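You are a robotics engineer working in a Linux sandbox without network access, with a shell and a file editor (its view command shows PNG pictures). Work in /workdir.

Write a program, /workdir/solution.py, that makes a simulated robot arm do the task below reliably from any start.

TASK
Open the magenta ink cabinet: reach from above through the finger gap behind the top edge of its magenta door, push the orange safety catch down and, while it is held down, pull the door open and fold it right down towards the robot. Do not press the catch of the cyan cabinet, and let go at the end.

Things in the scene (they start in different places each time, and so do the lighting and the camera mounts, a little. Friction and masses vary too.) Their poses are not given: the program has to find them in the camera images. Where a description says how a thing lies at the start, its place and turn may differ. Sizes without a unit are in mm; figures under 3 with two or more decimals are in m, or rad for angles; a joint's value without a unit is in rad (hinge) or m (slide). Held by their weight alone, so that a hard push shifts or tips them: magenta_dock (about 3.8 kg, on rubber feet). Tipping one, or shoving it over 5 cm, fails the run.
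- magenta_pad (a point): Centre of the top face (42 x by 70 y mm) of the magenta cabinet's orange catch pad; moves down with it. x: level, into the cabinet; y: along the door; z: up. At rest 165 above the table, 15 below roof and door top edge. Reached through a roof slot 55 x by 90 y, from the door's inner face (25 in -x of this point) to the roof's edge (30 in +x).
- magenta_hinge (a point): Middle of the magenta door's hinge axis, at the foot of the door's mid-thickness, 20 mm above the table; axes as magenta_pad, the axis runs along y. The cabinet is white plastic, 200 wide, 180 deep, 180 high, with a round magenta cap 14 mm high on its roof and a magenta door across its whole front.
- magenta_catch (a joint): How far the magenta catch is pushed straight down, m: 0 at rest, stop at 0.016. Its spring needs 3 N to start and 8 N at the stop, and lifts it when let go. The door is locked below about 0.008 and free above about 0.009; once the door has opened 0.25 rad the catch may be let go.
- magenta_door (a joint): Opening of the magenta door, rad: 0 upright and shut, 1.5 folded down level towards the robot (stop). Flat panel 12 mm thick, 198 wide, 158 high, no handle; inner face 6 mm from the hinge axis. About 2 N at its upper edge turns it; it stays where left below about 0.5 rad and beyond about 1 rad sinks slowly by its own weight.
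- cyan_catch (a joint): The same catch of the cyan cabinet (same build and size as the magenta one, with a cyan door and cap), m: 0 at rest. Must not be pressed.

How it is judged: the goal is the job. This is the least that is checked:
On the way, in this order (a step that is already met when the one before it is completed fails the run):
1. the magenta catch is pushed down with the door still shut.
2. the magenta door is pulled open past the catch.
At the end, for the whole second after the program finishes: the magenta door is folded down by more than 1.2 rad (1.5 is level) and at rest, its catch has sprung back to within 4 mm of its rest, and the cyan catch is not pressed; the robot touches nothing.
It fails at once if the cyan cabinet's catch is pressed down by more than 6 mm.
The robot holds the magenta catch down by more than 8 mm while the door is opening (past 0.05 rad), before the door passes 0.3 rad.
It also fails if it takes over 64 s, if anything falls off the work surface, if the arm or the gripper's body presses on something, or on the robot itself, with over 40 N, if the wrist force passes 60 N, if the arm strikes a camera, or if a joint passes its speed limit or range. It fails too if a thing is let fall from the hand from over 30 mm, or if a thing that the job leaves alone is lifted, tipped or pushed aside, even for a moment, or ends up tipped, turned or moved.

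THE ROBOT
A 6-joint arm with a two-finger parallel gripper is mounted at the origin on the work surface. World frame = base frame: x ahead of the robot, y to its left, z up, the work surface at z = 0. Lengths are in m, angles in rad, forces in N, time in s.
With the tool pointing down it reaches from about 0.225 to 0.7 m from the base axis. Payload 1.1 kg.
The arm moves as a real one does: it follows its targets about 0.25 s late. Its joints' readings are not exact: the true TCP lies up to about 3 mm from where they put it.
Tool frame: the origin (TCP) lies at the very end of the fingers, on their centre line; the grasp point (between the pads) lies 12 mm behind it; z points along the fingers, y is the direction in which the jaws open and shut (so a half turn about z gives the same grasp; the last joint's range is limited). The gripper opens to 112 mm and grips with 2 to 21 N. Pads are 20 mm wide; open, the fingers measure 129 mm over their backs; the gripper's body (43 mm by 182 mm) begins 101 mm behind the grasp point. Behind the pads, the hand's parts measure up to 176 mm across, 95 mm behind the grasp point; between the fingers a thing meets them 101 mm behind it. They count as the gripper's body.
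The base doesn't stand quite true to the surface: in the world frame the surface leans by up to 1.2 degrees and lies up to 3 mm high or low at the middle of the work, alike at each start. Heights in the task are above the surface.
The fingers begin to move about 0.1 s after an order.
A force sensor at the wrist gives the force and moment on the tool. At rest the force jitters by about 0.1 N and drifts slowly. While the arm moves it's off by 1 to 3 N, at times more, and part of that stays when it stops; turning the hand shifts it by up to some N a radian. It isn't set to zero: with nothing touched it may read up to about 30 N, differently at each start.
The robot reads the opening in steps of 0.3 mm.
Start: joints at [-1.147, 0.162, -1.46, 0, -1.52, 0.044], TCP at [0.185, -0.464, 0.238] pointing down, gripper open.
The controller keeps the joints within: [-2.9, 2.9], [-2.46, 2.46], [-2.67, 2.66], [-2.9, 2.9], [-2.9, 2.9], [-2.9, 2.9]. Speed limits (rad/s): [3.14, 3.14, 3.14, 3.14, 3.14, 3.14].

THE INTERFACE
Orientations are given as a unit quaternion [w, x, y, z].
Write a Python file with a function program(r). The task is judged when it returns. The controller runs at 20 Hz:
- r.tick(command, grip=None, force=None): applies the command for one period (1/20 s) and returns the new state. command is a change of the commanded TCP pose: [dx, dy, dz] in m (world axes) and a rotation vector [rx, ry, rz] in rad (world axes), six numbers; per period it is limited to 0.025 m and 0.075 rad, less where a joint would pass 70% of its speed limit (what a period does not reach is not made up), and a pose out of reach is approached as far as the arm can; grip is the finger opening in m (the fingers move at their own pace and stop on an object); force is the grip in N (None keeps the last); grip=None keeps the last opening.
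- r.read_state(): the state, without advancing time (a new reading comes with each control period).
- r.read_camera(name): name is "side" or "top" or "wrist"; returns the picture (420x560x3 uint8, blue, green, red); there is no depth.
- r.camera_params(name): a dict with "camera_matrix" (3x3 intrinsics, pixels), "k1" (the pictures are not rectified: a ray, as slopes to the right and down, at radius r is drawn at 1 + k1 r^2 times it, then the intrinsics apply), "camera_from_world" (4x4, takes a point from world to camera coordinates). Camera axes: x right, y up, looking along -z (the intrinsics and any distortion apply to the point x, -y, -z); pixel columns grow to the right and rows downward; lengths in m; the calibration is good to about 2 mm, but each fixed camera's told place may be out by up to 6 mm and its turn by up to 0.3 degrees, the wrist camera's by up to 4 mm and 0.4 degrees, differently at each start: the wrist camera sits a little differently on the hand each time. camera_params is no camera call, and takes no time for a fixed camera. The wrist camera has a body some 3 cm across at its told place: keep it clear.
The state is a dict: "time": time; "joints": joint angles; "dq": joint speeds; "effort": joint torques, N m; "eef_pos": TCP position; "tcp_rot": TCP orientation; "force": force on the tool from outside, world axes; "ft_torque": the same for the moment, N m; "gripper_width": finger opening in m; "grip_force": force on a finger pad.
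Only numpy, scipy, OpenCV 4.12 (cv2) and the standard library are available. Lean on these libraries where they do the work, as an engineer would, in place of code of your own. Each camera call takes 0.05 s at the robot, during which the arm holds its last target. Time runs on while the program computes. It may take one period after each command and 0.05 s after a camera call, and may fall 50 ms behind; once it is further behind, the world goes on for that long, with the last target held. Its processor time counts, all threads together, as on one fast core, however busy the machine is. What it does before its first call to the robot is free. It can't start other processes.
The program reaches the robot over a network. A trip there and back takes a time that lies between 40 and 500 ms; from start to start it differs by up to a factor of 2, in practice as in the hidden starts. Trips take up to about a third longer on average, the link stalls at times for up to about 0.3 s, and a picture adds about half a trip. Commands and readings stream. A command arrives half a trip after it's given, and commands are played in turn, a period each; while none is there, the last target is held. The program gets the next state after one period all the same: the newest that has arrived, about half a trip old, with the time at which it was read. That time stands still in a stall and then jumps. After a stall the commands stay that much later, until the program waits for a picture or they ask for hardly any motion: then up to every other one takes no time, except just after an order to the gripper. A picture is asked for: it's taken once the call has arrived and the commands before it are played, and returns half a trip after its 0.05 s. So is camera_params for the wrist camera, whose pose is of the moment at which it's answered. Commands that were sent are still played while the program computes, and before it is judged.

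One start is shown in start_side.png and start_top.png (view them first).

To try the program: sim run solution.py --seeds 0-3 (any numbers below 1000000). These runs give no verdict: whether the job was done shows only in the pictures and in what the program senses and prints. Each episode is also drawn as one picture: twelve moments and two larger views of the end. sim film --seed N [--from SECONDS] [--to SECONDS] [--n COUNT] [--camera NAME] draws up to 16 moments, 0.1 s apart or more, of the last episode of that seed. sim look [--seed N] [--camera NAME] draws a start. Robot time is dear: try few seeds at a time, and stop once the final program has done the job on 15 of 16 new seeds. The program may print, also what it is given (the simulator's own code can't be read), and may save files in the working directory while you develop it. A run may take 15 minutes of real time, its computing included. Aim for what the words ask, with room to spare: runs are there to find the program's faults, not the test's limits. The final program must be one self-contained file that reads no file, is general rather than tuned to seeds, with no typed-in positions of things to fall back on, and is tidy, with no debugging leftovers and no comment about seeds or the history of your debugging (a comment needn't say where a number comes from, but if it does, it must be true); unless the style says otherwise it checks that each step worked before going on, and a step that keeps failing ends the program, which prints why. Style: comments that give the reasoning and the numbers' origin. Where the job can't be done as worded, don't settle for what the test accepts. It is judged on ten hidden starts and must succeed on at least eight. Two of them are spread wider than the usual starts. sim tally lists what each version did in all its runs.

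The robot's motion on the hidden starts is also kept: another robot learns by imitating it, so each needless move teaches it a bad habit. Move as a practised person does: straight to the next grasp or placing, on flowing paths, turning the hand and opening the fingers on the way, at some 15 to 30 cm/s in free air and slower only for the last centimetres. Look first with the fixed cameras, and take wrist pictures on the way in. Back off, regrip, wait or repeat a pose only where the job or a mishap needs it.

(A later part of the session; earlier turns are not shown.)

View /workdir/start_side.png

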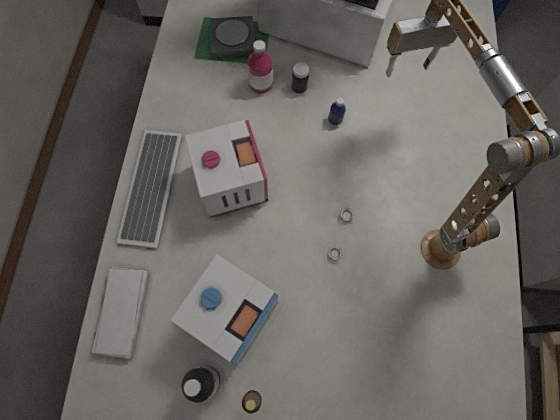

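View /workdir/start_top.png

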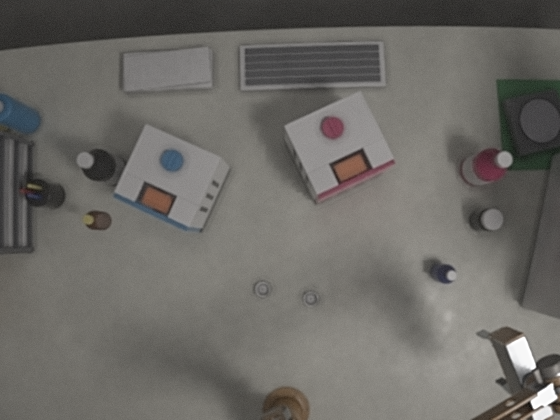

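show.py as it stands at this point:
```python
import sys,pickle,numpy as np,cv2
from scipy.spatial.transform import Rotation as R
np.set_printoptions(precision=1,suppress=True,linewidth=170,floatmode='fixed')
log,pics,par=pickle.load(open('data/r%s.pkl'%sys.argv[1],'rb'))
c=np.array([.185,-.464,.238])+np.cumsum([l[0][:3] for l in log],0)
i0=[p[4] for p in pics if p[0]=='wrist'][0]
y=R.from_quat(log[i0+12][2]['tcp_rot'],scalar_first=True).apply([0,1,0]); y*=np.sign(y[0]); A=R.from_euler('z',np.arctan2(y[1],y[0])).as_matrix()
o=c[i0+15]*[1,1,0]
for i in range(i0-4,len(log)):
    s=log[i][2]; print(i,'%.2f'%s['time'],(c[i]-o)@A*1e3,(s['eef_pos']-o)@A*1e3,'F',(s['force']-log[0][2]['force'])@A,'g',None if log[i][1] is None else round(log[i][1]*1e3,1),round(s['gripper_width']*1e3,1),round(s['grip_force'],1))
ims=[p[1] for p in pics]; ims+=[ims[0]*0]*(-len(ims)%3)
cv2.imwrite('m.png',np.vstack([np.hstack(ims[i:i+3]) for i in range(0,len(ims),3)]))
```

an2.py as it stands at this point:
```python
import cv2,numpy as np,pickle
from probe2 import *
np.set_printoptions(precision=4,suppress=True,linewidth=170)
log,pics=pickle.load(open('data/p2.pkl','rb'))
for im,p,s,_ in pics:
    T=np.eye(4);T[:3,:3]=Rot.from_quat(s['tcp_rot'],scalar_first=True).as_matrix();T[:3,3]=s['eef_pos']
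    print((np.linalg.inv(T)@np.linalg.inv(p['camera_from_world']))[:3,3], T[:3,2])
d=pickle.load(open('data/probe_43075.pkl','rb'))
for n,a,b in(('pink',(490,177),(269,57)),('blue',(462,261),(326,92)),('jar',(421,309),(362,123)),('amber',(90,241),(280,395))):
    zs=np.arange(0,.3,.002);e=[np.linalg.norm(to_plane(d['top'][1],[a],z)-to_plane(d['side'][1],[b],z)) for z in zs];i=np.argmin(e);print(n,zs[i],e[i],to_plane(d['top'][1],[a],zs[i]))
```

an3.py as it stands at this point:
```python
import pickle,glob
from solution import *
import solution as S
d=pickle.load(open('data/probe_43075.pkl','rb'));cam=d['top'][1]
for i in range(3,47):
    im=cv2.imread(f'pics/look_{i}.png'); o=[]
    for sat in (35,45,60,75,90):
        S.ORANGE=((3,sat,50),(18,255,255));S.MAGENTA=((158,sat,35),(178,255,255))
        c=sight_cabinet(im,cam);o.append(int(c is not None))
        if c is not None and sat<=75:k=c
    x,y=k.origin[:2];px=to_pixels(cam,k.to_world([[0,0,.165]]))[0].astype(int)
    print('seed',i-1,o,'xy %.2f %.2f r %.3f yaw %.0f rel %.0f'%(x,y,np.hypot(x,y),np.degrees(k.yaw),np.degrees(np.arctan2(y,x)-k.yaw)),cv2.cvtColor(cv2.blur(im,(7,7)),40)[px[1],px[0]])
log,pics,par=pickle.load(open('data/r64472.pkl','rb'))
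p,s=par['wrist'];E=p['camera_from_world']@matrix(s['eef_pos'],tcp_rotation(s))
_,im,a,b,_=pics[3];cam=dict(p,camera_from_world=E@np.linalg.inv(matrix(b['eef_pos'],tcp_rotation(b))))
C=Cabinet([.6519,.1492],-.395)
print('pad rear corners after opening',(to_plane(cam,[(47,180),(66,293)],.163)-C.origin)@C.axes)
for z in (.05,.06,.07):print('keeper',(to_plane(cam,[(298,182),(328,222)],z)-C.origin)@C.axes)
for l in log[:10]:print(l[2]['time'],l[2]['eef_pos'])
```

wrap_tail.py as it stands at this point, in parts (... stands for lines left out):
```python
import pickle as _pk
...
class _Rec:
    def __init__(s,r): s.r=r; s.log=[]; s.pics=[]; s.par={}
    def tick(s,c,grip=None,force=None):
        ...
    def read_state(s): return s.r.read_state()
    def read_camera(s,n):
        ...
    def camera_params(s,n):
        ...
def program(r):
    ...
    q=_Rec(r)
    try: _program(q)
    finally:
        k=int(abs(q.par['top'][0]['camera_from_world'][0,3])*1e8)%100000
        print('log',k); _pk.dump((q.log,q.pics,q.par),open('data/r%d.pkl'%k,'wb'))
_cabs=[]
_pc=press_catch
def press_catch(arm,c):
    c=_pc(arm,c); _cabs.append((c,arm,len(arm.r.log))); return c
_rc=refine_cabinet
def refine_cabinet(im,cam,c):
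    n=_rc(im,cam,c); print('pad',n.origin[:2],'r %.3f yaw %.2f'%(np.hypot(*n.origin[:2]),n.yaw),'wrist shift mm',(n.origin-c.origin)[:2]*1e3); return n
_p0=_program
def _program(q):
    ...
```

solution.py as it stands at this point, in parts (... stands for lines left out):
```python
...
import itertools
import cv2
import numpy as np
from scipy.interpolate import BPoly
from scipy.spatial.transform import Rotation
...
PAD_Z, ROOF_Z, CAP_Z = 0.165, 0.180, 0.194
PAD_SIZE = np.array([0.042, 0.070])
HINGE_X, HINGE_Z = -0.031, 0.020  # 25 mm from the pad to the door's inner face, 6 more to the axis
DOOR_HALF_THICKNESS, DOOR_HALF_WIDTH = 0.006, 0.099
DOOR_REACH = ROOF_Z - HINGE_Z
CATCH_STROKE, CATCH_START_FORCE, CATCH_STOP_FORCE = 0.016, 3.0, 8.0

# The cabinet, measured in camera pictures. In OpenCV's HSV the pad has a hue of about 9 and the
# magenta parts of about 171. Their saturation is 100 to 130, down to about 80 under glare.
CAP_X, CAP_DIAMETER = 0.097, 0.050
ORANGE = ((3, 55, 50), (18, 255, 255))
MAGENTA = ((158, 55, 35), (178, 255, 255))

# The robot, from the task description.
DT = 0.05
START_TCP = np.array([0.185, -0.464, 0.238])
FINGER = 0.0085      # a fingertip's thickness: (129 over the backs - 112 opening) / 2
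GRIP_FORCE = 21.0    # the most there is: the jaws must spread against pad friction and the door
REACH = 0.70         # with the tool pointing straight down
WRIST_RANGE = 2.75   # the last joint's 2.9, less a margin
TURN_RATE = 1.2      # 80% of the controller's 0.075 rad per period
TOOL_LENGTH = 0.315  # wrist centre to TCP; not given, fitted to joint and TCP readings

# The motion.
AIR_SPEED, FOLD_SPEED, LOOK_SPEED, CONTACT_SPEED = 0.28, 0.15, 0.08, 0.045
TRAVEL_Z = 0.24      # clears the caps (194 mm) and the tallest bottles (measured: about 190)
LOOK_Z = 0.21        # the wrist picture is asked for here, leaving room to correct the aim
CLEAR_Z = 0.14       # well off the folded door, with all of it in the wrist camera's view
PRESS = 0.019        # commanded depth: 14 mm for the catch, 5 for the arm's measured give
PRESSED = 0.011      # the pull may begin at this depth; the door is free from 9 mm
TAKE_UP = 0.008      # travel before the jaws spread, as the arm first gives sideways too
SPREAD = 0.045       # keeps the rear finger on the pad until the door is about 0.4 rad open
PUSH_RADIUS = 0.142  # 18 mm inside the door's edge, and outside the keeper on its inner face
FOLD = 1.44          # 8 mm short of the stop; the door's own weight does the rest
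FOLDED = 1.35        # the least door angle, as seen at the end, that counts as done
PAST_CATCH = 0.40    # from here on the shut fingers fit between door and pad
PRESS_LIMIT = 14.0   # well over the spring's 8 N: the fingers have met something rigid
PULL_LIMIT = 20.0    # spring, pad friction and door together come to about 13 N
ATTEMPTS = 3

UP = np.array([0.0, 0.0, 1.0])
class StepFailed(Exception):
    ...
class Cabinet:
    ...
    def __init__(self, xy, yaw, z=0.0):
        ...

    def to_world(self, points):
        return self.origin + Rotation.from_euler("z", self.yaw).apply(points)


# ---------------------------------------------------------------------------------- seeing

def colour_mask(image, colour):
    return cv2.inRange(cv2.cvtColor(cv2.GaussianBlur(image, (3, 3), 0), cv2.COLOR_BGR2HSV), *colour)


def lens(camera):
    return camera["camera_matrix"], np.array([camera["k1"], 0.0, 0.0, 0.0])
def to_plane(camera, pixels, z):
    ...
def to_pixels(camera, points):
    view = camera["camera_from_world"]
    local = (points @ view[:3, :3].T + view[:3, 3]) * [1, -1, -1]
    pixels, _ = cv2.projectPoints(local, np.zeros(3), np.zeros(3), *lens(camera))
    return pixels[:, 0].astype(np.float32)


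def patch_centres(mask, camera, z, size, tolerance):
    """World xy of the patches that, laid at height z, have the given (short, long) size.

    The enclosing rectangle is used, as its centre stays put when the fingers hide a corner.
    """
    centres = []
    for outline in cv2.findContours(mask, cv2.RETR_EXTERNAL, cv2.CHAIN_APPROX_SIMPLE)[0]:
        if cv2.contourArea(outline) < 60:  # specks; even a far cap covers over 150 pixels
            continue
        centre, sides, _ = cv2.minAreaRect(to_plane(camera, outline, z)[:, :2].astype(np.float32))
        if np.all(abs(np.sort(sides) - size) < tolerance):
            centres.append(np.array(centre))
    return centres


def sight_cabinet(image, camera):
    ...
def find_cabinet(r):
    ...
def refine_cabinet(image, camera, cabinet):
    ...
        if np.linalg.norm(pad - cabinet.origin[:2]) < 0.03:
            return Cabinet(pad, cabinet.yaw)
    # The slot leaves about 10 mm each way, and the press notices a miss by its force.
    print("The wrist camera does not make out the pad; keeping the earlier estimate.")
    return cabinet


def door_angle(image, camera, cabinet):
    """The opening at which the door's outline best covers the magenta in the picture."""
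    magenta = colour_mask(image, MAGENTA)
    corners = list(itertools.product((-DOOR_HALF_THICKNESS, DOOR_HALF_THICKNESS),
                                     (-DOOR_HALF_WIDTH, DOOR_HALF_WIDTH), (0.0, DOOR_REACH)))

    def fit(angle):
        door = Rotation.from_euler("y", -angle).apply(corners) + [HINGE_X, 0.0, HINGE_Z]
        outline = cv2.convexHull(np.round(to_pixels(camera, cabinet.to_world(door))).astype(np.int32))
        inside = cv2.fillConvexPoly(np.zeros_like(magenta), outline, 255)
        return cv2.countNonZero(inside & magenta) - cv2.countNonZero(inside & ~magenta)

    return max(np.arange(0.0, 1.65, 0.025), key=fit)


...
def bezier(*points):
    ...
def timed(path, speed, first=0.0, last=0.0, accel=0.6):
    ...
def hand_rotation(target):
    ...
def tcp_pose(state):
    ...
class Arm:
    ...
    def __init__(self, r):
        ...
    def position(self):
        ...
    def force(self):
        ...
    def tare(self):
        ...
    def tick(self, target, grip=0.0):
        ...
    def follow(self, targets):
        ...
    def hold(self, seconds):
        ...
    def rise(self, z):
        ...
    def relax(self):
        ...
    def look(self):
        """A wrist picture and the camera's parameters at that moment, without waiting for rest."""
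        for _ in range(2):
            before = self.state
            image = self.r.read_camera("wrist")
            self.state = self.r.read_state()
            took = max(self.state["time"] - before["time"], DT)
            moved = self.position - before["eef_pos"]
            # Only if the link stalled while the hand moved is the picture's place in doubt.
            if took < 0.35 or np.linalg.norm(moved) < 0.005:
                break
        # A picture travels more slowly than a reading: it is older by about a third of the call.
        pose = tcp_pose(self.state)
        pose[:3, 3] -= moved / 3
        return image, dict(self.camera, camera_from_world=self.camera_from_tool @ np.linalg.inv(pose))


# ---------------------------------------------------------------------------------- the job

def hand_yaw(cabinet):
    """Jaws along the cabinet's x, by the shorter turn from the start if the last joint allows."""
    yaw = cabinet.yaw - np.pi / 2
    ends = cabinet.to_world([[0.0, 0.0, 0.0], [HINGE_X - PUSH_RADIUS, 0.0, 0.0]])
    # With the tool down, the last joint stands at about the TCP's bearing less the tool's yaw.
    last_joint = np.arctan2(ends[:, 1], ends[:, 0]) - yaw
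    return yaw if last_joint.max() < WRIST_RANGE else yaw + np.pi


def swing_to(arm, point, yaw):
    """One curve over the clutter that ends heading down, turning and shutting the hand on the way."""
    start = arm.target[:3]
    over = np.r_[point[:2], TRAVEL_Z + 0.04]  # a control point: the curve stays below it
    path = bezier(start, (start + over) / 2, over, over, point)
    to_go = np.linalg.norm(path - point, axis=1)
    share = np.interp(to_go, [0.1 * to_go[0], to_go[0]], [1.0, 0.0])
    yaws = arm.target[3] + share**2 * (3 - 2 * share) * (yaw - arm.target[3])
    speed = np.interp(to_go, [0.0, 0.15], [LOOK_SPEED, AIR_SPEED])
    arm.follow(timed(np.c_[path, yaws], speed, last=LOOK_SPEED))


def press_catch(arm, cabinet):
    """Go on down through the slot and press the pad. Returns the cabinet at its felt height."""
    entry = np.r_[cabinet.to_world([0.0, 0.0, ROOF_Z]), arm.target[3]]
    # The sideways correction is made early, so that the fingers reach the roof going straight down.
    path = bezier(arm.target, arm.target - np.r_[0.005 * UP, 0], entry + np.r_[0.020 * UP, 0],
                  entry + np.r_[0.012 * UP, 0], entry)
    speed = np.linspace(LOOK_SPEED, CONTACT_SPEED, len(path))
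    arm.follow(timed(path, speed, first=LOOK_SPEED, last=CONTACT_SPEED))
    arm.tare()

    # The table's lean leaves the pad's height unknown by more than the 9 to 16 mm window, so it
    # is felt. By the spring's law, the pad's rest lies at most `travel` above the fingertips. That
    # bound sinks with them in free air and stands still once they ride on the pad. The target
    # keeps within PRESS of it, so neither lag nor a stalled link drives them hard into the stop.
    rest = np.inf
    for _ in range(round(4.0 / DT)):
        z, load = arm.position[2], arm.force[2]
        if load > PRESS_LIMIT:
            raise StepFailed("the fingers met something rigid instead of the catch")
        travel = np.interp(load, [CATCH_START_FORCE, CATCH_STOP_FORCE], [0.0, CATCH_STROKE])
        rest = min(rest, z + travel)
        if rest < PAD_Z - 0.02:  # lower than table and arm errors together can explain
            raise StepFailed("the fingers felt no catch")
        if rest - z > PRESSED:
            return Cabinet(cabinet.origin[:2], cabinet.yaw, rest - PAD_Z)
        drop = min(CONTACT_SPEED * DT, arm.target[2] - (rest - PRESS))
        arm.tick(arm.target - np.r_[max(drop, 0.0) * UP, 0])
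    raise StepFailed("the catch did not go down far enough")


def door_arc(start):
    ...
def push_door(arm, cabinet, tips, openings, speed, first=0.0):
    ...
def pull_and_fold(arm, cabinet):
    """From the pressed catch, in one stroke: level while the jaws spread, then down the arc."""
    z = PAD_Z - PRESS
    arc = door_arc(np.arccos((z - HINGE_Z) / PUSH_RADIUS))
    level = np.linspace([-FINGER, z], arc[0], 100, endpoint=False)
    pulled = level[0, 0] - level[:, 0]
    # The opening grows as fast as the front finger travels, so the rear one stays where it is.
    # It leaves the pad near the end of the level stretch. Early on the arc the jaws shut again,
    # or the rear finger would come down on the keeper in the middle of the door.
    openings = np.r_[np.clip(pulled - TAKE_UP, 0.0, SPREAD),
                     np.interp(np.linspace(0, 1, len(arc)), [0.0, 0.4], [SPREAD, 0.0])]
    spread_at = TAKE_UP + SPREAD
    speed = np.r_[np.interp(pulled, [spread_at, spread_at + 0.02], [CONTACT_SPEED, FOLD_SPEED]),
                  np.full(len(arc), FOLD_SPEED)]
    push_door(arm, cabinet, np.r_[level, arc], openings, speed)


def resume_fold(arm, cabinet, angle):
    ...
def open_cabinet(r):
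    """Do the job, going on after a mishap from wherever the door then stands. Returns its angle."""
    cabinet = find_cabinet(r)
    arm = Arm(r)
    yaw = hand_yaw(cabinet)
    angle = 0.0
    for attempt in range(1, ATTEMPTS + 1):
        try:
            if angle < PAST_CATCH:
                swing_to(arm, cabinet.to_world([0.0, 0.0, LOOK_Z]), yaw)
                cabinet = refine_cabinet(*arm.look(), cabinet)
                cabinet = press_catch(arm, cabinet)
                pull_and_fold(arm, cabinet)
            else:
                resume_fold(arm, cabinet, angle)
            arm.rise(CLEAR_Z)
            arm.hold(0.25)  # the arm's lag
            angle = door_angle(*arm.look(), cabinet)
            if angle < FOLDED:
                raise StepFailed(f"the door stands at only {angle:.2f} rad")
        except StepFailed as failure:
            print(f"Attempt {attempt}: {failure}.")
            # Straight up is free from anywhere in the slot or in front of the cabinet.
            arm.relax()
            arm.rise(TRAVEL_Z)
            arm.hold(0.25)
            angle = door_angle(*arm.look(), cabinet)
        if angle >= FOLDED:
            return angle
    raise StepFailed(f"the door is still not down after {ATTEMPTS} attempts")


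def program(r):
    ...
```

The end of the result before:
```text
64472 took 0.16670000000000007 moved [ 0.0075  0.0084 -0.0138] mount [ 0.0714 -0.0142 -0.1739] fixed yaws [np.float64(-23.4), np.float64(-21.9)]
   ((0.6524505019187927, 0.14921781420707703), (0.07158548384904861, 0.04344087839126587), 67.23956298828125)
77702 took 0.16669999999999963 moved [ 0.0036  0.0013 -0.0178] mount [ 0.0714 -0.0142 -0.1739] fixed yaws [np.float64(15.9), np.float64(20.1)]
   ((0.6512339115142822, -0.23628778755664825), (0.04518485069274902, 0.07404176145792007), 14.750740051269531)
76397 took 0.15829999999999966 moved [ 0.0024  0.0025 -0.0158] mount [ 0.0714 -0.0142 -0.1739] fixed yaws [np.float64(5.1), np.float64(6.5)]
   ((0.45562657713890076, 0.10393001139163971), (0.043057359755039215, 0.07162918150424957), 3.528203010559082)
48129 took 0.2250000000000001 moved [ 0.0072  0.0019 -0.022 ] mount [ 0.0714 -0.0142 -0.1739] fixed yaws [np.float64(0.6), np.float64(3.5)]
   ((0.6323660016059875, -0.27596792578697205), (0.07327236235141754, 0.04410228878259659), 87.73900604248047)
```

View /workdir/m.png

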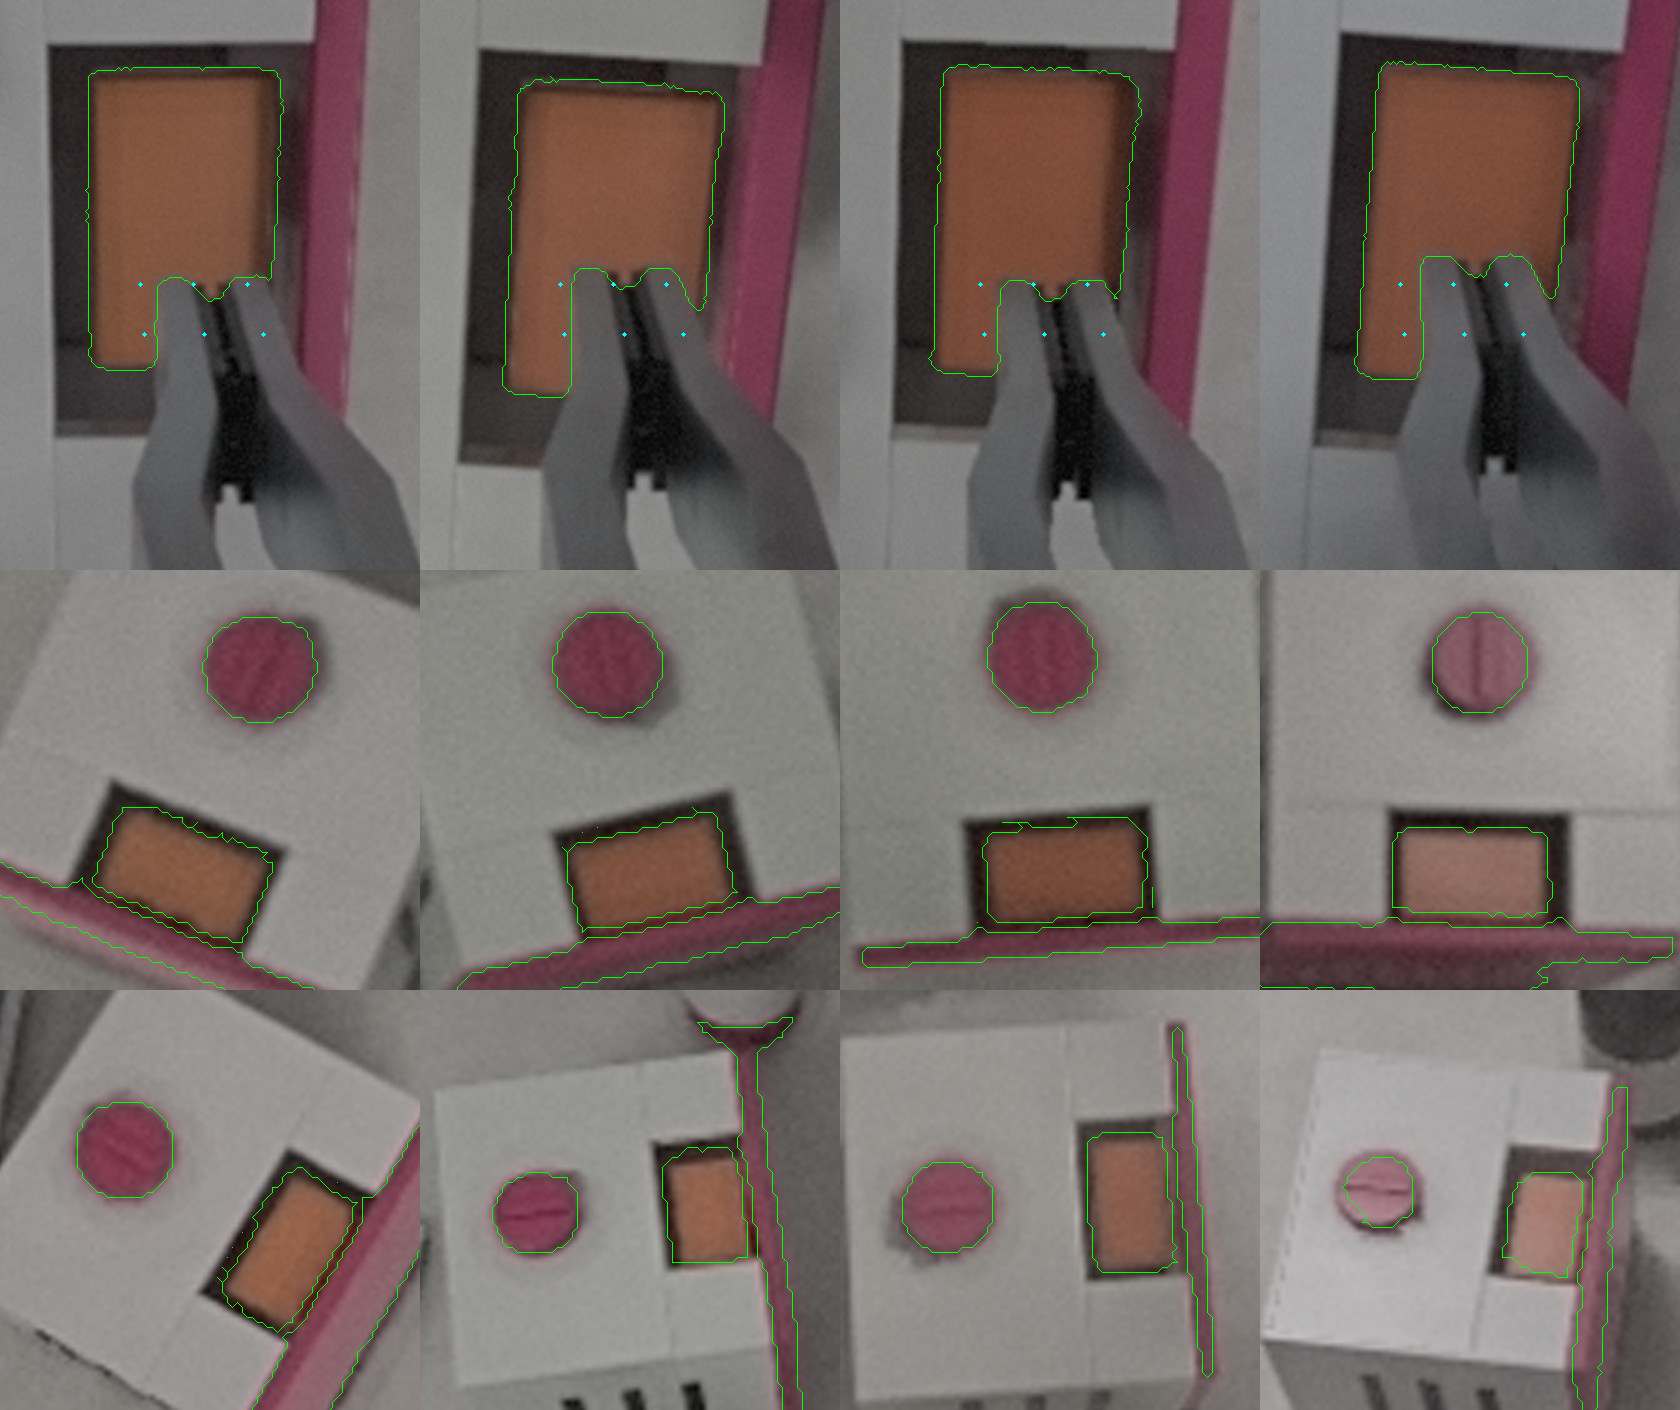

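```bash
cd /workdir; cat > ed.py <<'E'
s=open('solution.py').read()
def rep(a,b):
    global s
    assert s.count(a)==1,(s.count(a),a)
    s=s.replace(a,b)
def between(a,b,new):
    global s
    i=s.index(a);j=s.index(b,i);s=s[:i]+new+s[j:]
between('# The cabinet, measured in camera','# The robot, from','''# The cabinet, measured in camera pictures. In OpenCV's HSV the pad has a hue of about 9 and the
# magenta parts of about 171. Their saturation is usually 100 to 130, but glare can halve it.
CAP_X, CAP_DIAMETER = 0.097, 0.050
ORANGE, MAGENTA = (3, 18), (158, 178)
SATURATIONS = (55, 35, 80)  # thresholds, tried in turn: the usual, for glare, for colour spill

''')
rep('''PRESS = 0.019 ''','''PRESS_X = 0.0025     # the middle of the slot, which runs from -25 to +30 mm
PRESS = 0.019 ''')
rep('''SPREAD = 0.045 ''','''DRAG_LIFT = 0.003    # measured: the drag of the pull lifts the hand by 2 to 3 mm
SPREAD = 0.045 ''')
rep('FOLDED = 1.35        # the least door angle, as seen at the end, that counts as done','FOLDED = 1.30        # done if seen beyond this: the 1.2 asked for, plus 0.1 for camera error')
between('def colour_mask','def lens','''def colour_mask(image, hues, saturation=SATURATIONS[0]):
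    """Pixels of the given hues, leaving out the dark ones, whose colour is mostly noise."""
    hsv = cv2.cvtColor(cv2.GaussianBlur(image, (3, 3), 0), cv2.COLOR_BGR2HSV)
    return cv2.inRange(hsv, (hues[0], saturation, 45), (hues[1], 255, 255))


''')
between('def patch_centres','def door_angle','''def sample(picture, camera, points):
    """The picture's values where the points appear in it."""
    return cv2.remap(picture, to_pixels(camera, points)[None], None, cv2.INTER_LINEAR)[0]


def patches(mask, camera, z, size, tolerance):
    """(World xy, heading of a side) of each patch that, at height z, has the (short, long) size.

    The enclosing rectangle is used, as it stays the same when the fingers hide a corner.
    """
    found = []
    for outline in cv2.findContours(mask, cv2.RETR_EXTERNAL, cv2.CHAIN_APPROX_SIMPLE)[0]:
        if cv2.contourArea(outline) < 60:  # specks, far smaller than any pad or cap
            continue
        centre, sides, turn = cv2.minAreaRect(to_plane(camera, outline, z)[:, :2].astype(np.float32))
        if np.all(abs(np.sort(sides) - size) < tolerance):
            found.append((np.array(centre), np.radians(turn)))
    return found


def sight_cabinet(image, camera, saturation):
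    """The magenta cabinet in one fixed camera's picture, or None.

    It is the orange pad with a magenta cap behind it and a magenta door edge in front. That
    rules out the cyan cabinet, even when a magenta bottle stands beside it.
    """
    magenta = colour_mask(image, MAGENTA, saturation)
    pads = patches(colour_mask(image, ORANGE, saturation), camera, PAD_Z, PAD_SIZE, 0.018)
    caps = patches(magenta, camera, CAP_Z, CAP_DIAMETER, 0.018)
    near_magenta = cv2.dilate(magenta, np.ones((5, 5), np.uint8))
    door_edge = np.linspace([HINGE_X, -0.08, ROOF_Z], [HINGE_X, 0.08, ROOF_Z], 17)
    for (pad, _), (cap, _) in itertools.product(pads, caps):
        dx, dy = cap - pad
        cabinet = Cabinet(pad, np.arctan2(dy, dx))
        door_share = sample(near_magenta, camera, cabinet.to_world(door_edge)).mean() / 255
        if abs(np.hypot(dx, dy) - CAP_X) < 0.02 and door_share > 0.5:
            return cabinet
    return None


def find_cabinet(r):
    """Locate the cabinet to about 1 cm. The top camera goes first: it sees best into the slot."""
    for name in ("top", "side") * ATTEMPTS:
        image, camera = r.read_camera(name), r.camera_params(name)
        for saturation in SATURATIONS:
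            cabinet = sight_cabinet(image, camera, saturation)
            if cabinet is not None:
                return cabinet
    raise StepFailed("the fixed cameras do not show the magenta cabinet")


def refine_cabinet(image, camera, cabinet):
    """Move and turn the cabinet's frame onto the pad as the wrist camera sees it from close by."""
    for saturation in SATURATIONS:
        orange = colour_mask(image, ORANGE, saturation)
        for pad, heading in patches(orange, camera, PAD_Z, PAD_SIZE, 0.2 * PAD_SIZE):
            # A rectangle's heading is known only up to quarter turns: take the nearest.
            turn = (heading - cabinet.yaw + np.pi / 4) % (np.pi / 2) - np.pi / 4
            if np.linalg.norm(pad - cabinet.origin[:2]) < 0.04 and abs(turn) < 0.2:
                return Cabinet(pad, cabinet.yaw + turn)
    # The slot leaves about 10 mm each way, and the press notices a miss by its force.
    print("The wrist camera does not make out the pad; keeping the earlier estimate.")
    return cabinet


def seam_offset(image, camera_on_tool):
    """The tool y at which the dark seam between the shut fingers' rubber pads seems to lie.

    It truly lies at 0, so this is the wrist camera's mounting error across the slot's narrow side.
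    The search covers the stated 4 mm and 0.4 degrees, with a strip 4 mm wide and 30 long.
    """
    grey = cv2.cvtColor(image, cv2.COLOR_BGR2GRAY)
    strip = np.array(list(itertools.product([0.0], np.linspace(-0.002, 0.002, 9),
                                            np.linspace(-0.030, 0.0, 30))))
    return min(np.linspace(-0.006, 0.006, 25),
               key=lambda y: sample(grey, camera_on_tool, strip + [0.0, y, 0.0]).mean())


''')
rep('''        pose[:3, 3] -= moved / 3
''','''        pose[:3, 3] -= moved / 3
        offset = seam_offset(image, dict(self.camera, camera_from_world=self.camera_from_tool))
        pose[:3, 3] -= offset * pose[:3, 1]
''')
between('def hand_yaw','def swing_to','''def hand_turn(cabinet):
    """The hand's yaw relative to the cabinet's: a quarter turn, to put the jaws along its x.

    Clockwise is the shorter turn from the start, and is taken if the last joint's range allows.
    """
    ends = cabinet.to_world([[0.0, 0.0, 0.0], [HINGE_X - PUSH_RADIUS, 0.0, 0.0]])
    # With the tool down, the last joint stands at about the TCP's bearing less the tool's yaw.
    last_joint = np.arctan2(ends[:, 1], ends[:, 0]) - (cabinet.yaw - np.pi / 2)
    return -np.pi / 2 if last_joint.max() < WRIST_RANGE else np.pi / 2


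''')
rep('def press_catch(arm, cabinet):','def press_catch(arm, cabinet, yaw):')
rep('cabinet.to_world([0.0, 0.0, ROOF_Z]), arm.target[3]]','cabinet.to_world([PRESS_X, 0.0, ROOF_Z]), yaw]')
rep('''    z = PAD_Z - PRESS
''','''    z = PAD_Z - PRESS - DRAG_LIFT
''')
rep('np.linspace([-FINGER, z]','np.linspace([PRESS_X - FINGER, z]')
rep('''    pulled = level[0, 0] - level[:, 0]
''','''    pulled = level[0, 0] - level[:, 0]
    # The target sinks by DRAG_LIFT as the drag builds up, which keeps the catch at its depth.
    level[:, 1] += np.interp(pulled, [TAKE_UP, 3 * TAKE_UP], [DRAG_LIFT, 0.0])
''')
rep('    yaw = hand_yaw(cabinet)\n','    turn = hand_turn(cabinet)\n')
rep('cabinet.to_world([0.0, 0.0, LOOK_Z]), yaw)','cabinet.to_world([PRESS_X, 0.0, LOOK_Z]), cabinet.yaw + turn)')
rep('cabinet = press_catch(arm, cabinet)','cabinet = press_catch(arm, cabinet, cabinet.yaw + turn)')
open('solution.py','w').write(s)
E
python3 ed.py; sed -i 's/def press_catch(arm,c):/def press_catch(arm,c,y):/; s/_pc(arm,c)/_pc(arm,c,y)/; s/\*1e3); return n/*1e3,"dyaw %.3f"%(n.yaw-c.yaw)); return n/' wrap_tail.py
cat > an6.py <<'E'
import pickle,time,sys
from solution import *
np.set_printoptions(precision=4,suppress=True)
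out=[]
for k in sys.argv[1:]:
    log,pics,par=pickle.load(open('data/r%s.pkl'%k,'rb'))
    p,s=par['wrist'];E=p['camera_from_world']@tcp_pose(s);ct=dict(p,camera_from_world=E)
    W=[q for q in pics if q[0]=='wrist']
    def cam(q):
        _,im,a,b,_=q;T=tcp_pose(b);T[:3,3]-=(b['eef_pos']-a['eef_pos'])/3+seam_offset(im,ct)*T[:3,1];return im,dict(p,camera_from_world=E@np.linalg.inv(T))
    c=sight_cabinet(pics[0][1],par['top'][0],55)
    t=time.process_time();n=refine_cabinet(*cam(W[0]),c);t=time.process_time()-t
    print(k,[round(seam_offset(q[1],ct)*1e3,1) for q in W],n.origin,np.degrees(n.yaw),t,[round(door_angle(*cam(q),n),2) for q in W])
    big=cv2.resize(W[0][1],None,fx=3,fy=3,interpolation=cv2.INTER_CUBIC);o=seam_offset(W[0][1],ct)
    cv2.polylines(big,[c*3+1 for c in cv2.findContours(colour_mask(W[0][1],ORANGE),0,1)[0]],True,(0,255,0))
    for u in to_pixels(ct,np.array([[.005,y+o,z] for y in(-.0085,0,.0085) for z in (0,-.02)])):cv2.circle(big,tuple((u*3+1).astype(int)),2,(255,255,0),-1)
    out.append(big[480:1050,750:1170])
cv2.imwrite('m.png',np.hstack(out))
cam=pickle.load(open('data/probe_43075.pkl','rb'))['top'][1]
print([sum(sight_cabinet(cv2.imread(f'pics/look_{i}.png'),cam,s) is not None for i in range(3,47)) for s in SATURATIONS])
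E
python3 an6.py 64472 77702 76397 48129
```

View /workdir/m.png

```text
64472 [np.float64(4.5), np.float64(-6.0)] [0.6567 0.1471 0.    ] -22.48198699951172 0.005808660000000021 [np.float64(0.0), np.float64(1.62)]
77702 [np.float64(3.0), np.float64(4.0), np.float64(4.0), np.float64(3.5)] [ 0.6541 -0.2355  0.    ] 15.171585083007814 0.005456899999999987 [np.float64(0.0), np.float64(1.45), np.float64(1.45), np.float64(1.45)]
76397 [np.float64(4.0), np.float64(4.5), np.float64(4.0), np.float64(4.0)] [0.4598 0.1042 0.    ] 4.261020660400391 0.00397410999999992 [np.float64(0.0), np.float64(1.58), np.float64(1.58), np.float64(1.55)]
48129 [np.float64(5.0), np.float64(5.0), np.float64(5.0), np.float64(5.0), np.float64(5.0)] [ 0.6377 -0.2758  0.    ] -2.2610855102539116 0.004767359999999998 [np.float64(0.0), np.float64(1.58), np.float64(1.5), np.float64(1.5), np.float64(1.5)]
[44, 44, 43]
```

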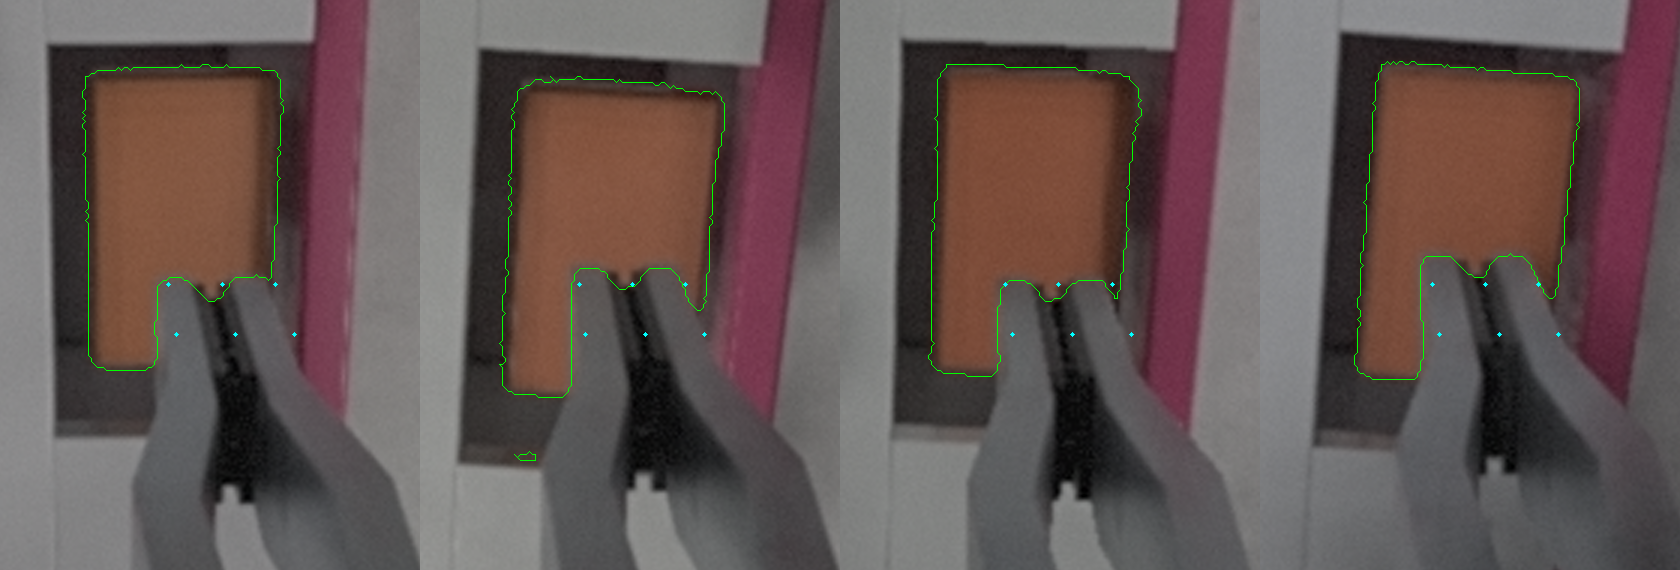

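```bash
cd /workdir; sed -i 's/np.linspace(-0.030, 0.0, 30)/np.linspace(-0.020, 0.0, 20)/; s/with a strip 4 mm wide and 30 long/with a strip 4 mm wide and 20 long/; s/itertools.product(\[0.0\], np.linspace/itertools.product([0.005], np.linspace/' solution.py
python3 - <<'E'
s=open('/workdir/solution.py').read()
s=s.replace('''with a strip 4 mm wide and 20 long.
''','''with a strip 4 mm wide and 20 long on the
    pads' camera side.
''')
open('/workdir/solution.py','w').write(s)
E
python3 an6.py 64472 77702 76397 48129; cat solution.py wrap_tail.py > dev.py; sim run dev.py --seeds 39,41,4 | tee out.txt; sim film --seed 39 --from 3.6 --to 6.6 --n 16 --camera wrist; cp $(ls -t pics/* | head -1) m2.png
```

View /workdir/m.png

View /workdir/m2.png

```text
64472 [np.float64(3.0), np.float64(-6.0)] [0.6553 0.1477 0.    ] -22.482116699218764 0.004936859999999932 [np.float64(0.0), np.float64(1.58)]
77702 [np.float64(2.0), np.float64(3.0), np.float64(2.5), np.float64(3.0)] [ 0.6532 -0.2358  0.    ] 15.171562194824219 0.005426170000000008 [np.float64(0.0), np.float64(1.45), np.float64(1.45), np.float64(1.45)]
76397 [np.float64(2.5), np.float64(3.0), np.float64(3.0), np.float64(3.0)] [0.4583 0.1041 0.    ] 4.261007308959963 0.004445209999999866 [np.float64(0.0), np.float64(1.58), np.float64(1.58), np.float64(1.58)]
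48129 [np.float64(4.5), np.float64(4.5), np.float64(4.5), np.float64(4.5), np.float64(4.5)] [ 0.6372 -0.2758  0.    ] -2.261108398437506 0.004496410000000006 [np.float64(0.0), np.float64(1.58), np.float64(1.5), np.float64(1.5), np.float64(1.5)]
[44, 44, 43]
seed 39: ran (11.86 s)
  peaks (forces smoothed over 0.04 s; joint_speed as a share of its limit): {'wrist_N': 10.85, 'joint_speed': 0.25}
  printed:
    pad [ 0.6368 -0.2762] r 0.694 yaw -0.04 wrist shift mm [-5.3757  4.3761] dyaw -0.062
    Done: the door is folded down, seen at 1.60 rad.
    t 8.7 z0 4.7 | door 0-0.3: depth 12.3..13.1 Fz 5.3..7.5 rear x -9..6 | maxFx 9.3 maxF 11.2 | th max 1.41 j6 1.23
    after: angle 1.6 1.6 wrist area [51452, 51436] F [0.0746 0.3929 0.0715]
    log 48129
seed 41: ran (13.32 s)
  peaks (forces smoothed over 0.04 s; joint_speed as a share of its limit): {'wrist_N': 10.81, 'joint_speed': 0.29}
  printed:
    pad [0.6001 0.3491] r 0.694 yaw -0.00 wrist shift mm [ 1.9564 -4.2296] dyaw 0.028
    Done: the door is folded down, seen at 1.50 rad.
    t 10.4 z0 -7.5 | door 0-0.3: depth 11.9..13.0 Fz 4.4..8.0 rear x -6..6 | maxFx 9.8 maxF 11.3 | th max 1.41 j6 2.28
    after: angle 1.5 1.5 wrist area [49000, 48810] F [ 0.0566  0.1177 -0.1418]
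    log 23404
seed 4: ran (13.04 s)
  peaks (forces smoothed over 0.04 s; joint_speed as a share of its limit): {'wrist_N': 13.86, 'joint_speed': 0.37}
  printed:
    pad [0.6329 0.1403] r 0.648 yaw -0.53 wrist shift mm [-1.1348 -2.9852] dyaw 0.013
    Done: the door is folded down, seen at 1.60 rad.
    t 9.9 z0 -4.5 | door 0-0.3: depth 13.3..14.8 Fz 5.9..9.0 rear x -11..8 | maxFx 10.1 maxF 14.5 | th max 1.42 j6 2.56
    after: angle 1.6 1.6 wrist area [48139, 48025] F [-0.4026 -0.0506 -0.094 ]
    log 19867
seed 4 drawn, picture: /workdir/pics/film_9_4.png
seed 39 drawn, picture: /workdir/pics/film_9_39.png
seed 41 drawn, picture: /workdir/pics/film_9_41.png
3 run
picture: /workdir/pics/part_1_39.png
```

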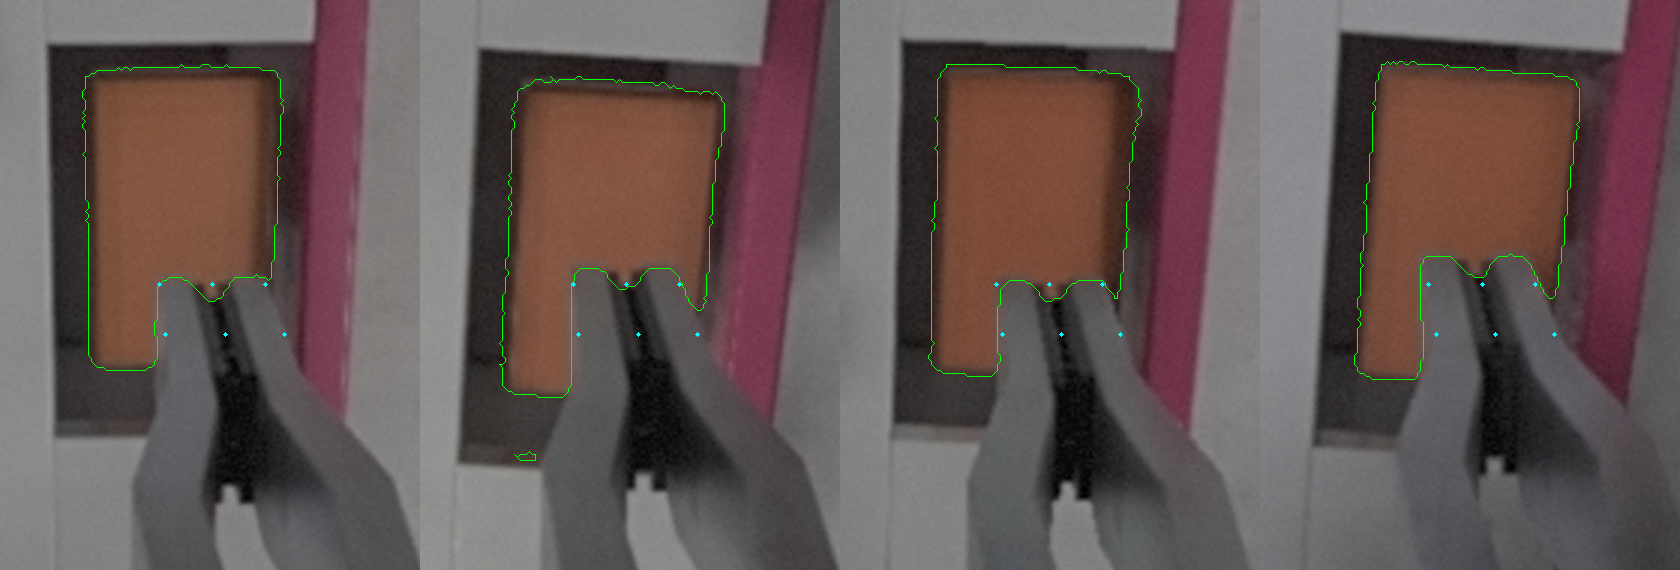

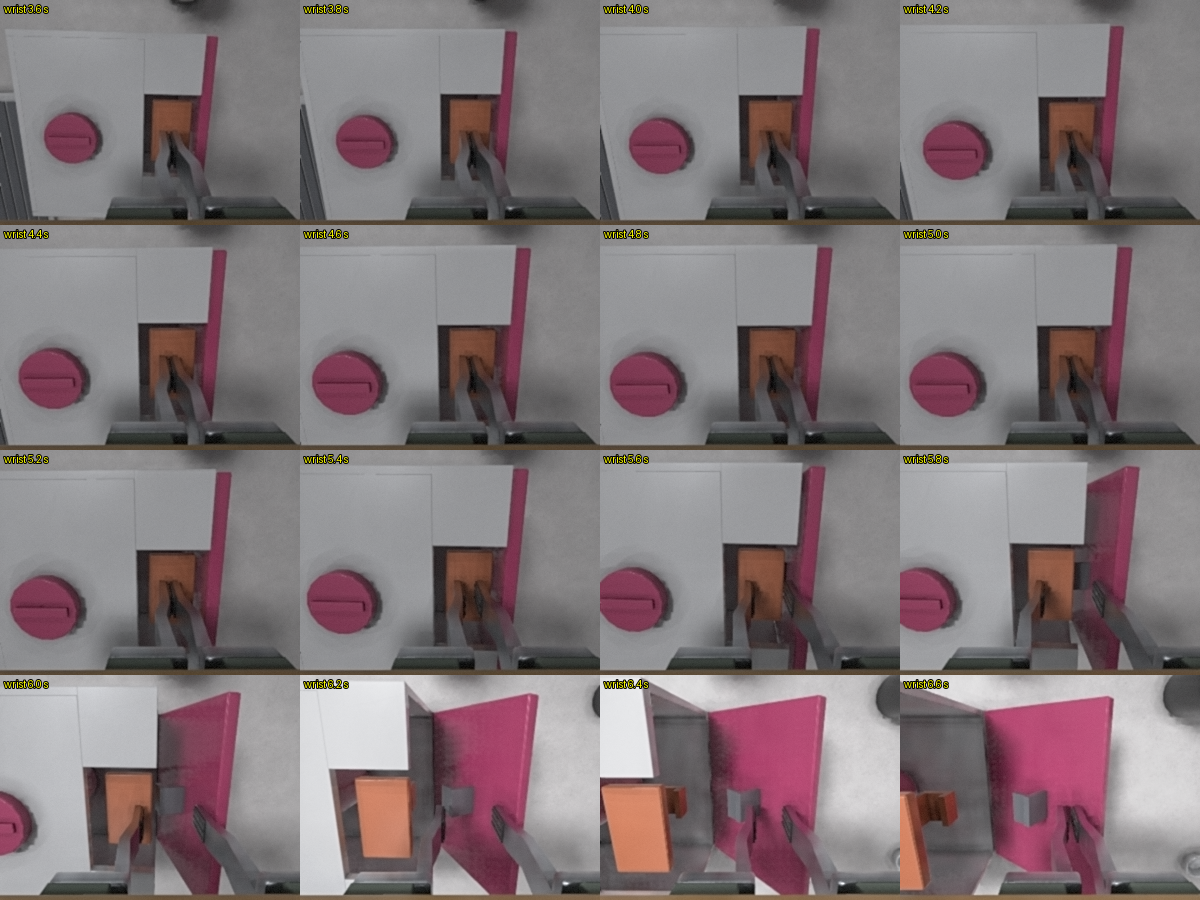

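```bash
cd /workdir; python3 show.py 19867 | sed -n 38,85p
cat > fault.py <<'E'

_mode=[None];_n=[0]
_fc=find_cabinet
def find_cabinet(r):
    global WRIST_RANGE,REACH,FOLD
    c=_fc(r); y=c.origin[1]
    _mode[0]='miss' if y<0 else ('flip' if y>.24 else 'half'); print('FAULT',_mode[0])
    if _mode[0]=='flip': WRIST_RANGE=1.0; REACH=np.hypot(*c.origin[:2])-.025
    if _mode[0]=='half': FOLD=.6
    return c
_rc2=refine_cabinet
def refine_cabinet(im,cam,c):
    n=_rc2(im,cam,c);_n[0]+=1
    return Cabinet(n.to_world([.028,0,0])[:2],n.yaw) if _mode[0]=='miss' and _n[0]==1 else n
_pf=pull_and_fold
def pull_and_fold(arm,c):
    global FOLD
    _pf(arm,c)
    if FOLD<1:
        FOLD=1.44; arm.hold(.3); raise StepFailed('injected stop')
E
cat solution.py wrap_tail.py fault.py > devf.py; sim run devf.py --seeds 5,6,8
```

```text
104 6.12 [  0.0   0.0 141.8] [  0.9  -0.1 150.4] F [-2.0 -1.8  6.3] g 0.0 0.3 3.3
105 6.17 [  0.0   0.0 141.5] [  0.9  -0.1 149.6] F [-2.1 -1.7  6.6] g 0.0 0.3 3.4
106 6.22 [  0.0   0.0 141.5] [  0.9  -0.1 149.1] F [-2.1 -1.6  7.2] g 0.0 0.3 3.5
107 6.27 [ -0.7   0.0 141.5] [  0.9  -0.1 148.7] F [-2.2 -1.9  7.2] g 0.0 0.3 3.6
108 6.33 [ -1.9   0.0 141.5] [  0.9  -0.1 148.2] F [-2.3 -2.1  7.4] g 0.0 0.3 3.6
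109 6.38 [ -4.1   0.0 141.5] [  0.9  -0.2 147.9] F [-2.4 -2.2  7.5] g 0.0 0.3 3.7
110 6.42 [ -6.3   0.0 141.5] [  0.9  -0.1 147.7] F [-2.4 -2.3  7.5] g 0.0 0.3 3.7
111 6.47 [ -8.5   0.0 141.3] [  0.9  -0.2 147.4] F [-2.3 -2.2  7.7] g 0.0 0.3 3.7
112 6.52 [-10.6   0.0 140.5] [  0.9  -0.2 147.0] F [-2.1 -1.8  8.0] g 0.0 0.3 3.8
113 6.58 [-12.7   0.0 139.7] [  0.9  -0.2 146.7] F [-1.9 -1.4  9.5] g 0.0 0.3 4.7
114 6.61 [-14.8   0.0 138.9] [  0.9  -0.3 146.7] F [-1.6 -1.2  9.6] g 1.0 0.3 4.6
115 6.67 [-16.9   0.0 138.5] [  0.8  -0.3 146.8] F [ 0.1 -0.6  9.0] g 5.2 0.3 4.4
116 6.72 [-19.1   0.0 138.5] [  0.6  -0.3 146.8] F [ 1.1 -0.6  8.7] g 9.3 0.3 4.4
117 6.77 [-21.3   0.0 138.5] [  0.5  -0.2 146.8] F [ 1.8 -1.2  9.3] g 13.5 0.3 4.6
118 6.83 [-23.5   0.1 138.5] [  0.5  -0.2 146.8] F [ 3.3 -1.1  9.4] g 17.8 0.6 4.6
119 6.86 [-25.8   0.1 138.5] [  0.8  -0.2 146.9] F [ 5.4 -0.8  8.5] g 22.2 1.9 4.2
120 6.92 [-28.0   0.1 138.5] [  1.3  -0.3 147.0] F [7.8 0.5 8.3] g 26.6 5.8 4.1
121 6.96 [-30.2   0.1 138.5] [  0.1  -0.3 147.0] F [7.6 0.5 8.6] g 31.1 8.6 4.1
122 7.03 [-32.7   0.1 138.5] [ -2.1  -0.3 147.1] F [7.3 0.7 8.6] g 35.5 14.1 4.3
123 7.08 [-35.8   0.1 138.5] [ -4.0  -0.3 147.1] F [7.2 0.5 8.9] g 40.0 18.6 4.4
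124 7.12 [-39.9   0.1 138.5] [ -5.7  -0.2 147.2] F [8.1 0.8 8.3] g 44.4 22.1 4.1
125 7.17 [-45.3   0.1 138.5] [ -8.0  -0.2 147.1] F [7.7 0.3 8.7] g 45.0 26.6 4.7
126 7.22 [-52.1   0.1 138.5] [-10.4  -0.3 147.1] F [4.9 0.6 9.1] g 45.0 31.0 4.5
127 7.28 [-59.5   0.1 138.5] [-13.0  -0.3 147.2] F [6.5 0.4 9.0] g 45.0 36.2 4.6
128 7.32 [-66.9   0.2 138.5] [-15.0  -0.3 147.1] F [8.0 0.4 8.8] g 45.0 40.0 4.8
129 7.37 [-74.3   0.2 138.2] [-17.4  -0.3 146.9] F [9.3 0.7 7.5] g 45.0 43.2 4.6
130 7.42 [-81.1   0.2 135.4] [-21.8  -0.3 146.4] F [8.9 0.9 6.6] g 45.0 44.5 4.8
131 7.47 [-87.9   0.2 132.5] [-25.9  -0.4 145.9] F [9.3 1.1 6.0] g 45.0 44.8 4.8
132 7.53 [-94.7   0.2 129.4] [-32.3  -0.5 145.7] F [9.3 0.5 6.7] g 44.4 45.1 4.9
133 7.56 [-101.3    0.2  126.2] [-36.3  -0.5 145.6] F [9.0 0.5 7.2] g 39.7 45.1 4.9
134 7.62 [-107.8    0.3  122.7] [-44.2  -0.2 145.5] F [9.4 0.3 8.1] g 34.9 45.1 5.2
135 7.65 [-114.3    0.3  119.1] [-47.1  -0.0 145.4] F [9.2 0.6 8.7] g 30.1 45.1 5.4
136 7.72 [-120.7    0.3  115.3] [-55.8   0.7 145.0] F [10.0  0.0 10.5] g 25.3 44.8 6.0
137 7.77 [-126.9    0.3  111.4] [-65.8   0.3 140.9] F [ 3.2 -0.5  5.3] g 20.4 42.9 1.9
138 7.83 [-133.0    0.3  107.2] [-81.7   0.5 132.4] F [0.2 0.2 1.8] g 15.5 38.7 1.1
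139 7.88 [-137.9    0.3  101.7] [-91.1   0.5 127.3] F [0.8 0.9 1.5] g 10.6 34.2 0.8
140 7.92 [-142.2    0.3   95.7] [-97.6   0.5 123.8] F [-0.3  1.2  1.2] g 5.6 30.1 0.6
141 7.95 [-146.2    0.3   89.5] [-102.2    0.4  121.2] F [-0.8  1.2  1.0] g 0.7 27.2 0.5
142 8.03 [-149.9    0.3   83.0] [-111.6    0.2  115.5] F [0.1 0.2 1.7] g 0.0 19.8 0.5
143 8.07 [-153.2    0.4   76.4] [-117.0    0.1  112.2] F [ 0.1 -0.2  0.9] g 0.0 15.7 0.5
144 8.12 [-156.2    0.4   69.7] [-123.3   -0.0  107.8] F [-0.1  0.3  0.9] g 0.0 10.9 0.4
145 8.18 [-158.8    0.4   62.9] [-129.9   -0.0  102.0] F [-0.2 -0.5  1.3] g 0.0 5.1 0.4
146 8.22 [-160.8    0.4   56.9] [-135.0   -0.0   96.7] F [-0.2  0.2  1.7] g 0.0 1.9 0.5
147 8.28 [-162.3    0.4   51.8] [-139.6   -0.1   91.0] F [-0.6  0.2  1.4] g 0.0 0.6 0.5
148 8.32 [-163.3    0.4   47.6] [-142.9   -0.3   85.9] F [-0.4  0.6  1.0] g 0.0 0.3 0.5
149 8.38 [-164.1    0.4   44.2] [-147.0   -0.4   78.8] F [-0.2 -0.0  0.2] g 0.0 0.3 0.4
150 8.41 [-164.5    0.4   41.9] [-149.1   -0.4   74.9] F [-0.3 -0.5  0.1] g 0.0 0.3 0.3
151 8.47 [-164.7    0.4   40.7] [-153.0   -0.1   68.1] F [-0.4  0.2  0.2] g 0.0 0.3 0.2
seed 5: ran (14.87 s)
  peaks (forces smoothed over 0.04 s; joint_speed as a share of its limit): {'wrist_N': 21.79, 'joint_speed': 0.31}
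  printed:
    FAULT miss
    pad [ 0.5393 -0.1165] r 0.552 yaw -0.04 wrist shift mm [-1.4213 -3.9548] dyaw 0.004
    Attempt 1: the fingers met something rigid instead of the catch.
    pad [ 0.5396 -0.1153] r 0.552 yaw -0.04 wrist shift mm [-27.6263   2.3343] dyaw 0.004
    Done: the door is folded down, seen at 1.60 rad.
    t 12.0 z0 0.7 | door 0-0.3: depth 13.4..14.5 Fz 6.3..9.1 rear x -11..7 | maxFx 9.8 maxF 12.7 | th max 1.42 j6 1.43
    after: angle 1.5750000000000002 1.5750000000000002 wrist area [50434, 49985] F [ 0.0155 -0.0913 -0.0989]
    log 65147
seed 6: ran (17.72 s)
  peaks (forces smoothed over 0.04 s; joint_speed as a share of its limit): {'wrist_N': 12.2, 'joint_speed': 0.25}
  printed:
    FAULT half
    pad [0.5027 0.2137] r 0.546 yaw 0.31 wrist shift mm [-1.3651 -0.8897] dyaw 0.017
    Attempt 1: injected stop.
    Done: the door is folded down, seen at 1.48 rad.
    t 14.4 z0 -5.0 | door 0-0.3: depth 13.2..14.4 Fz 5.5..9.2 rear x -11..7 | maxFx 10.2 maxF 12.2 | th max 1.42 j6 1.76
    after: angle 1.5 1.5 wrist area [49021, 48961] F [-0.0864  0.0206 -0.244 ]
    log 8109
seed 8: ran (13.11 s)
  peaks (forces smoothed over 0.04 s; joint_speed as a share of its limit): {'wrist_N': 11.57, 'joint_speed': 0.21}
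  printed:
    FAULT flip
    pad [0.5494 0.2632] r 0.609 yaw -0.02 wrist shift mm [-4.5149  2.5514] dyaw 0.035
    Done: the door is folded down, seen at 1.62 rad.
    t 10.1 z0 -5.4 | door 0-0.3: depth 13.2..15.2 Fz 5.6..9.5 rear x -6..5 | maxFx 10.1 maxF 12.5 | th max 1.42 j6 1.08
    after: angle 1.625 1.625 wrist area [46620, 46417] F [ 0.0354 -0.1834 -0.1972]
    log 92983
seed 5 drawn, picture: /workdir/pics/film_12_5.png
seed 6 drawn, picture: /workdir/pics/film_12_6.png
seed 8 drawn, picture: /workdir/pics/film_12_8.png
3 run
```

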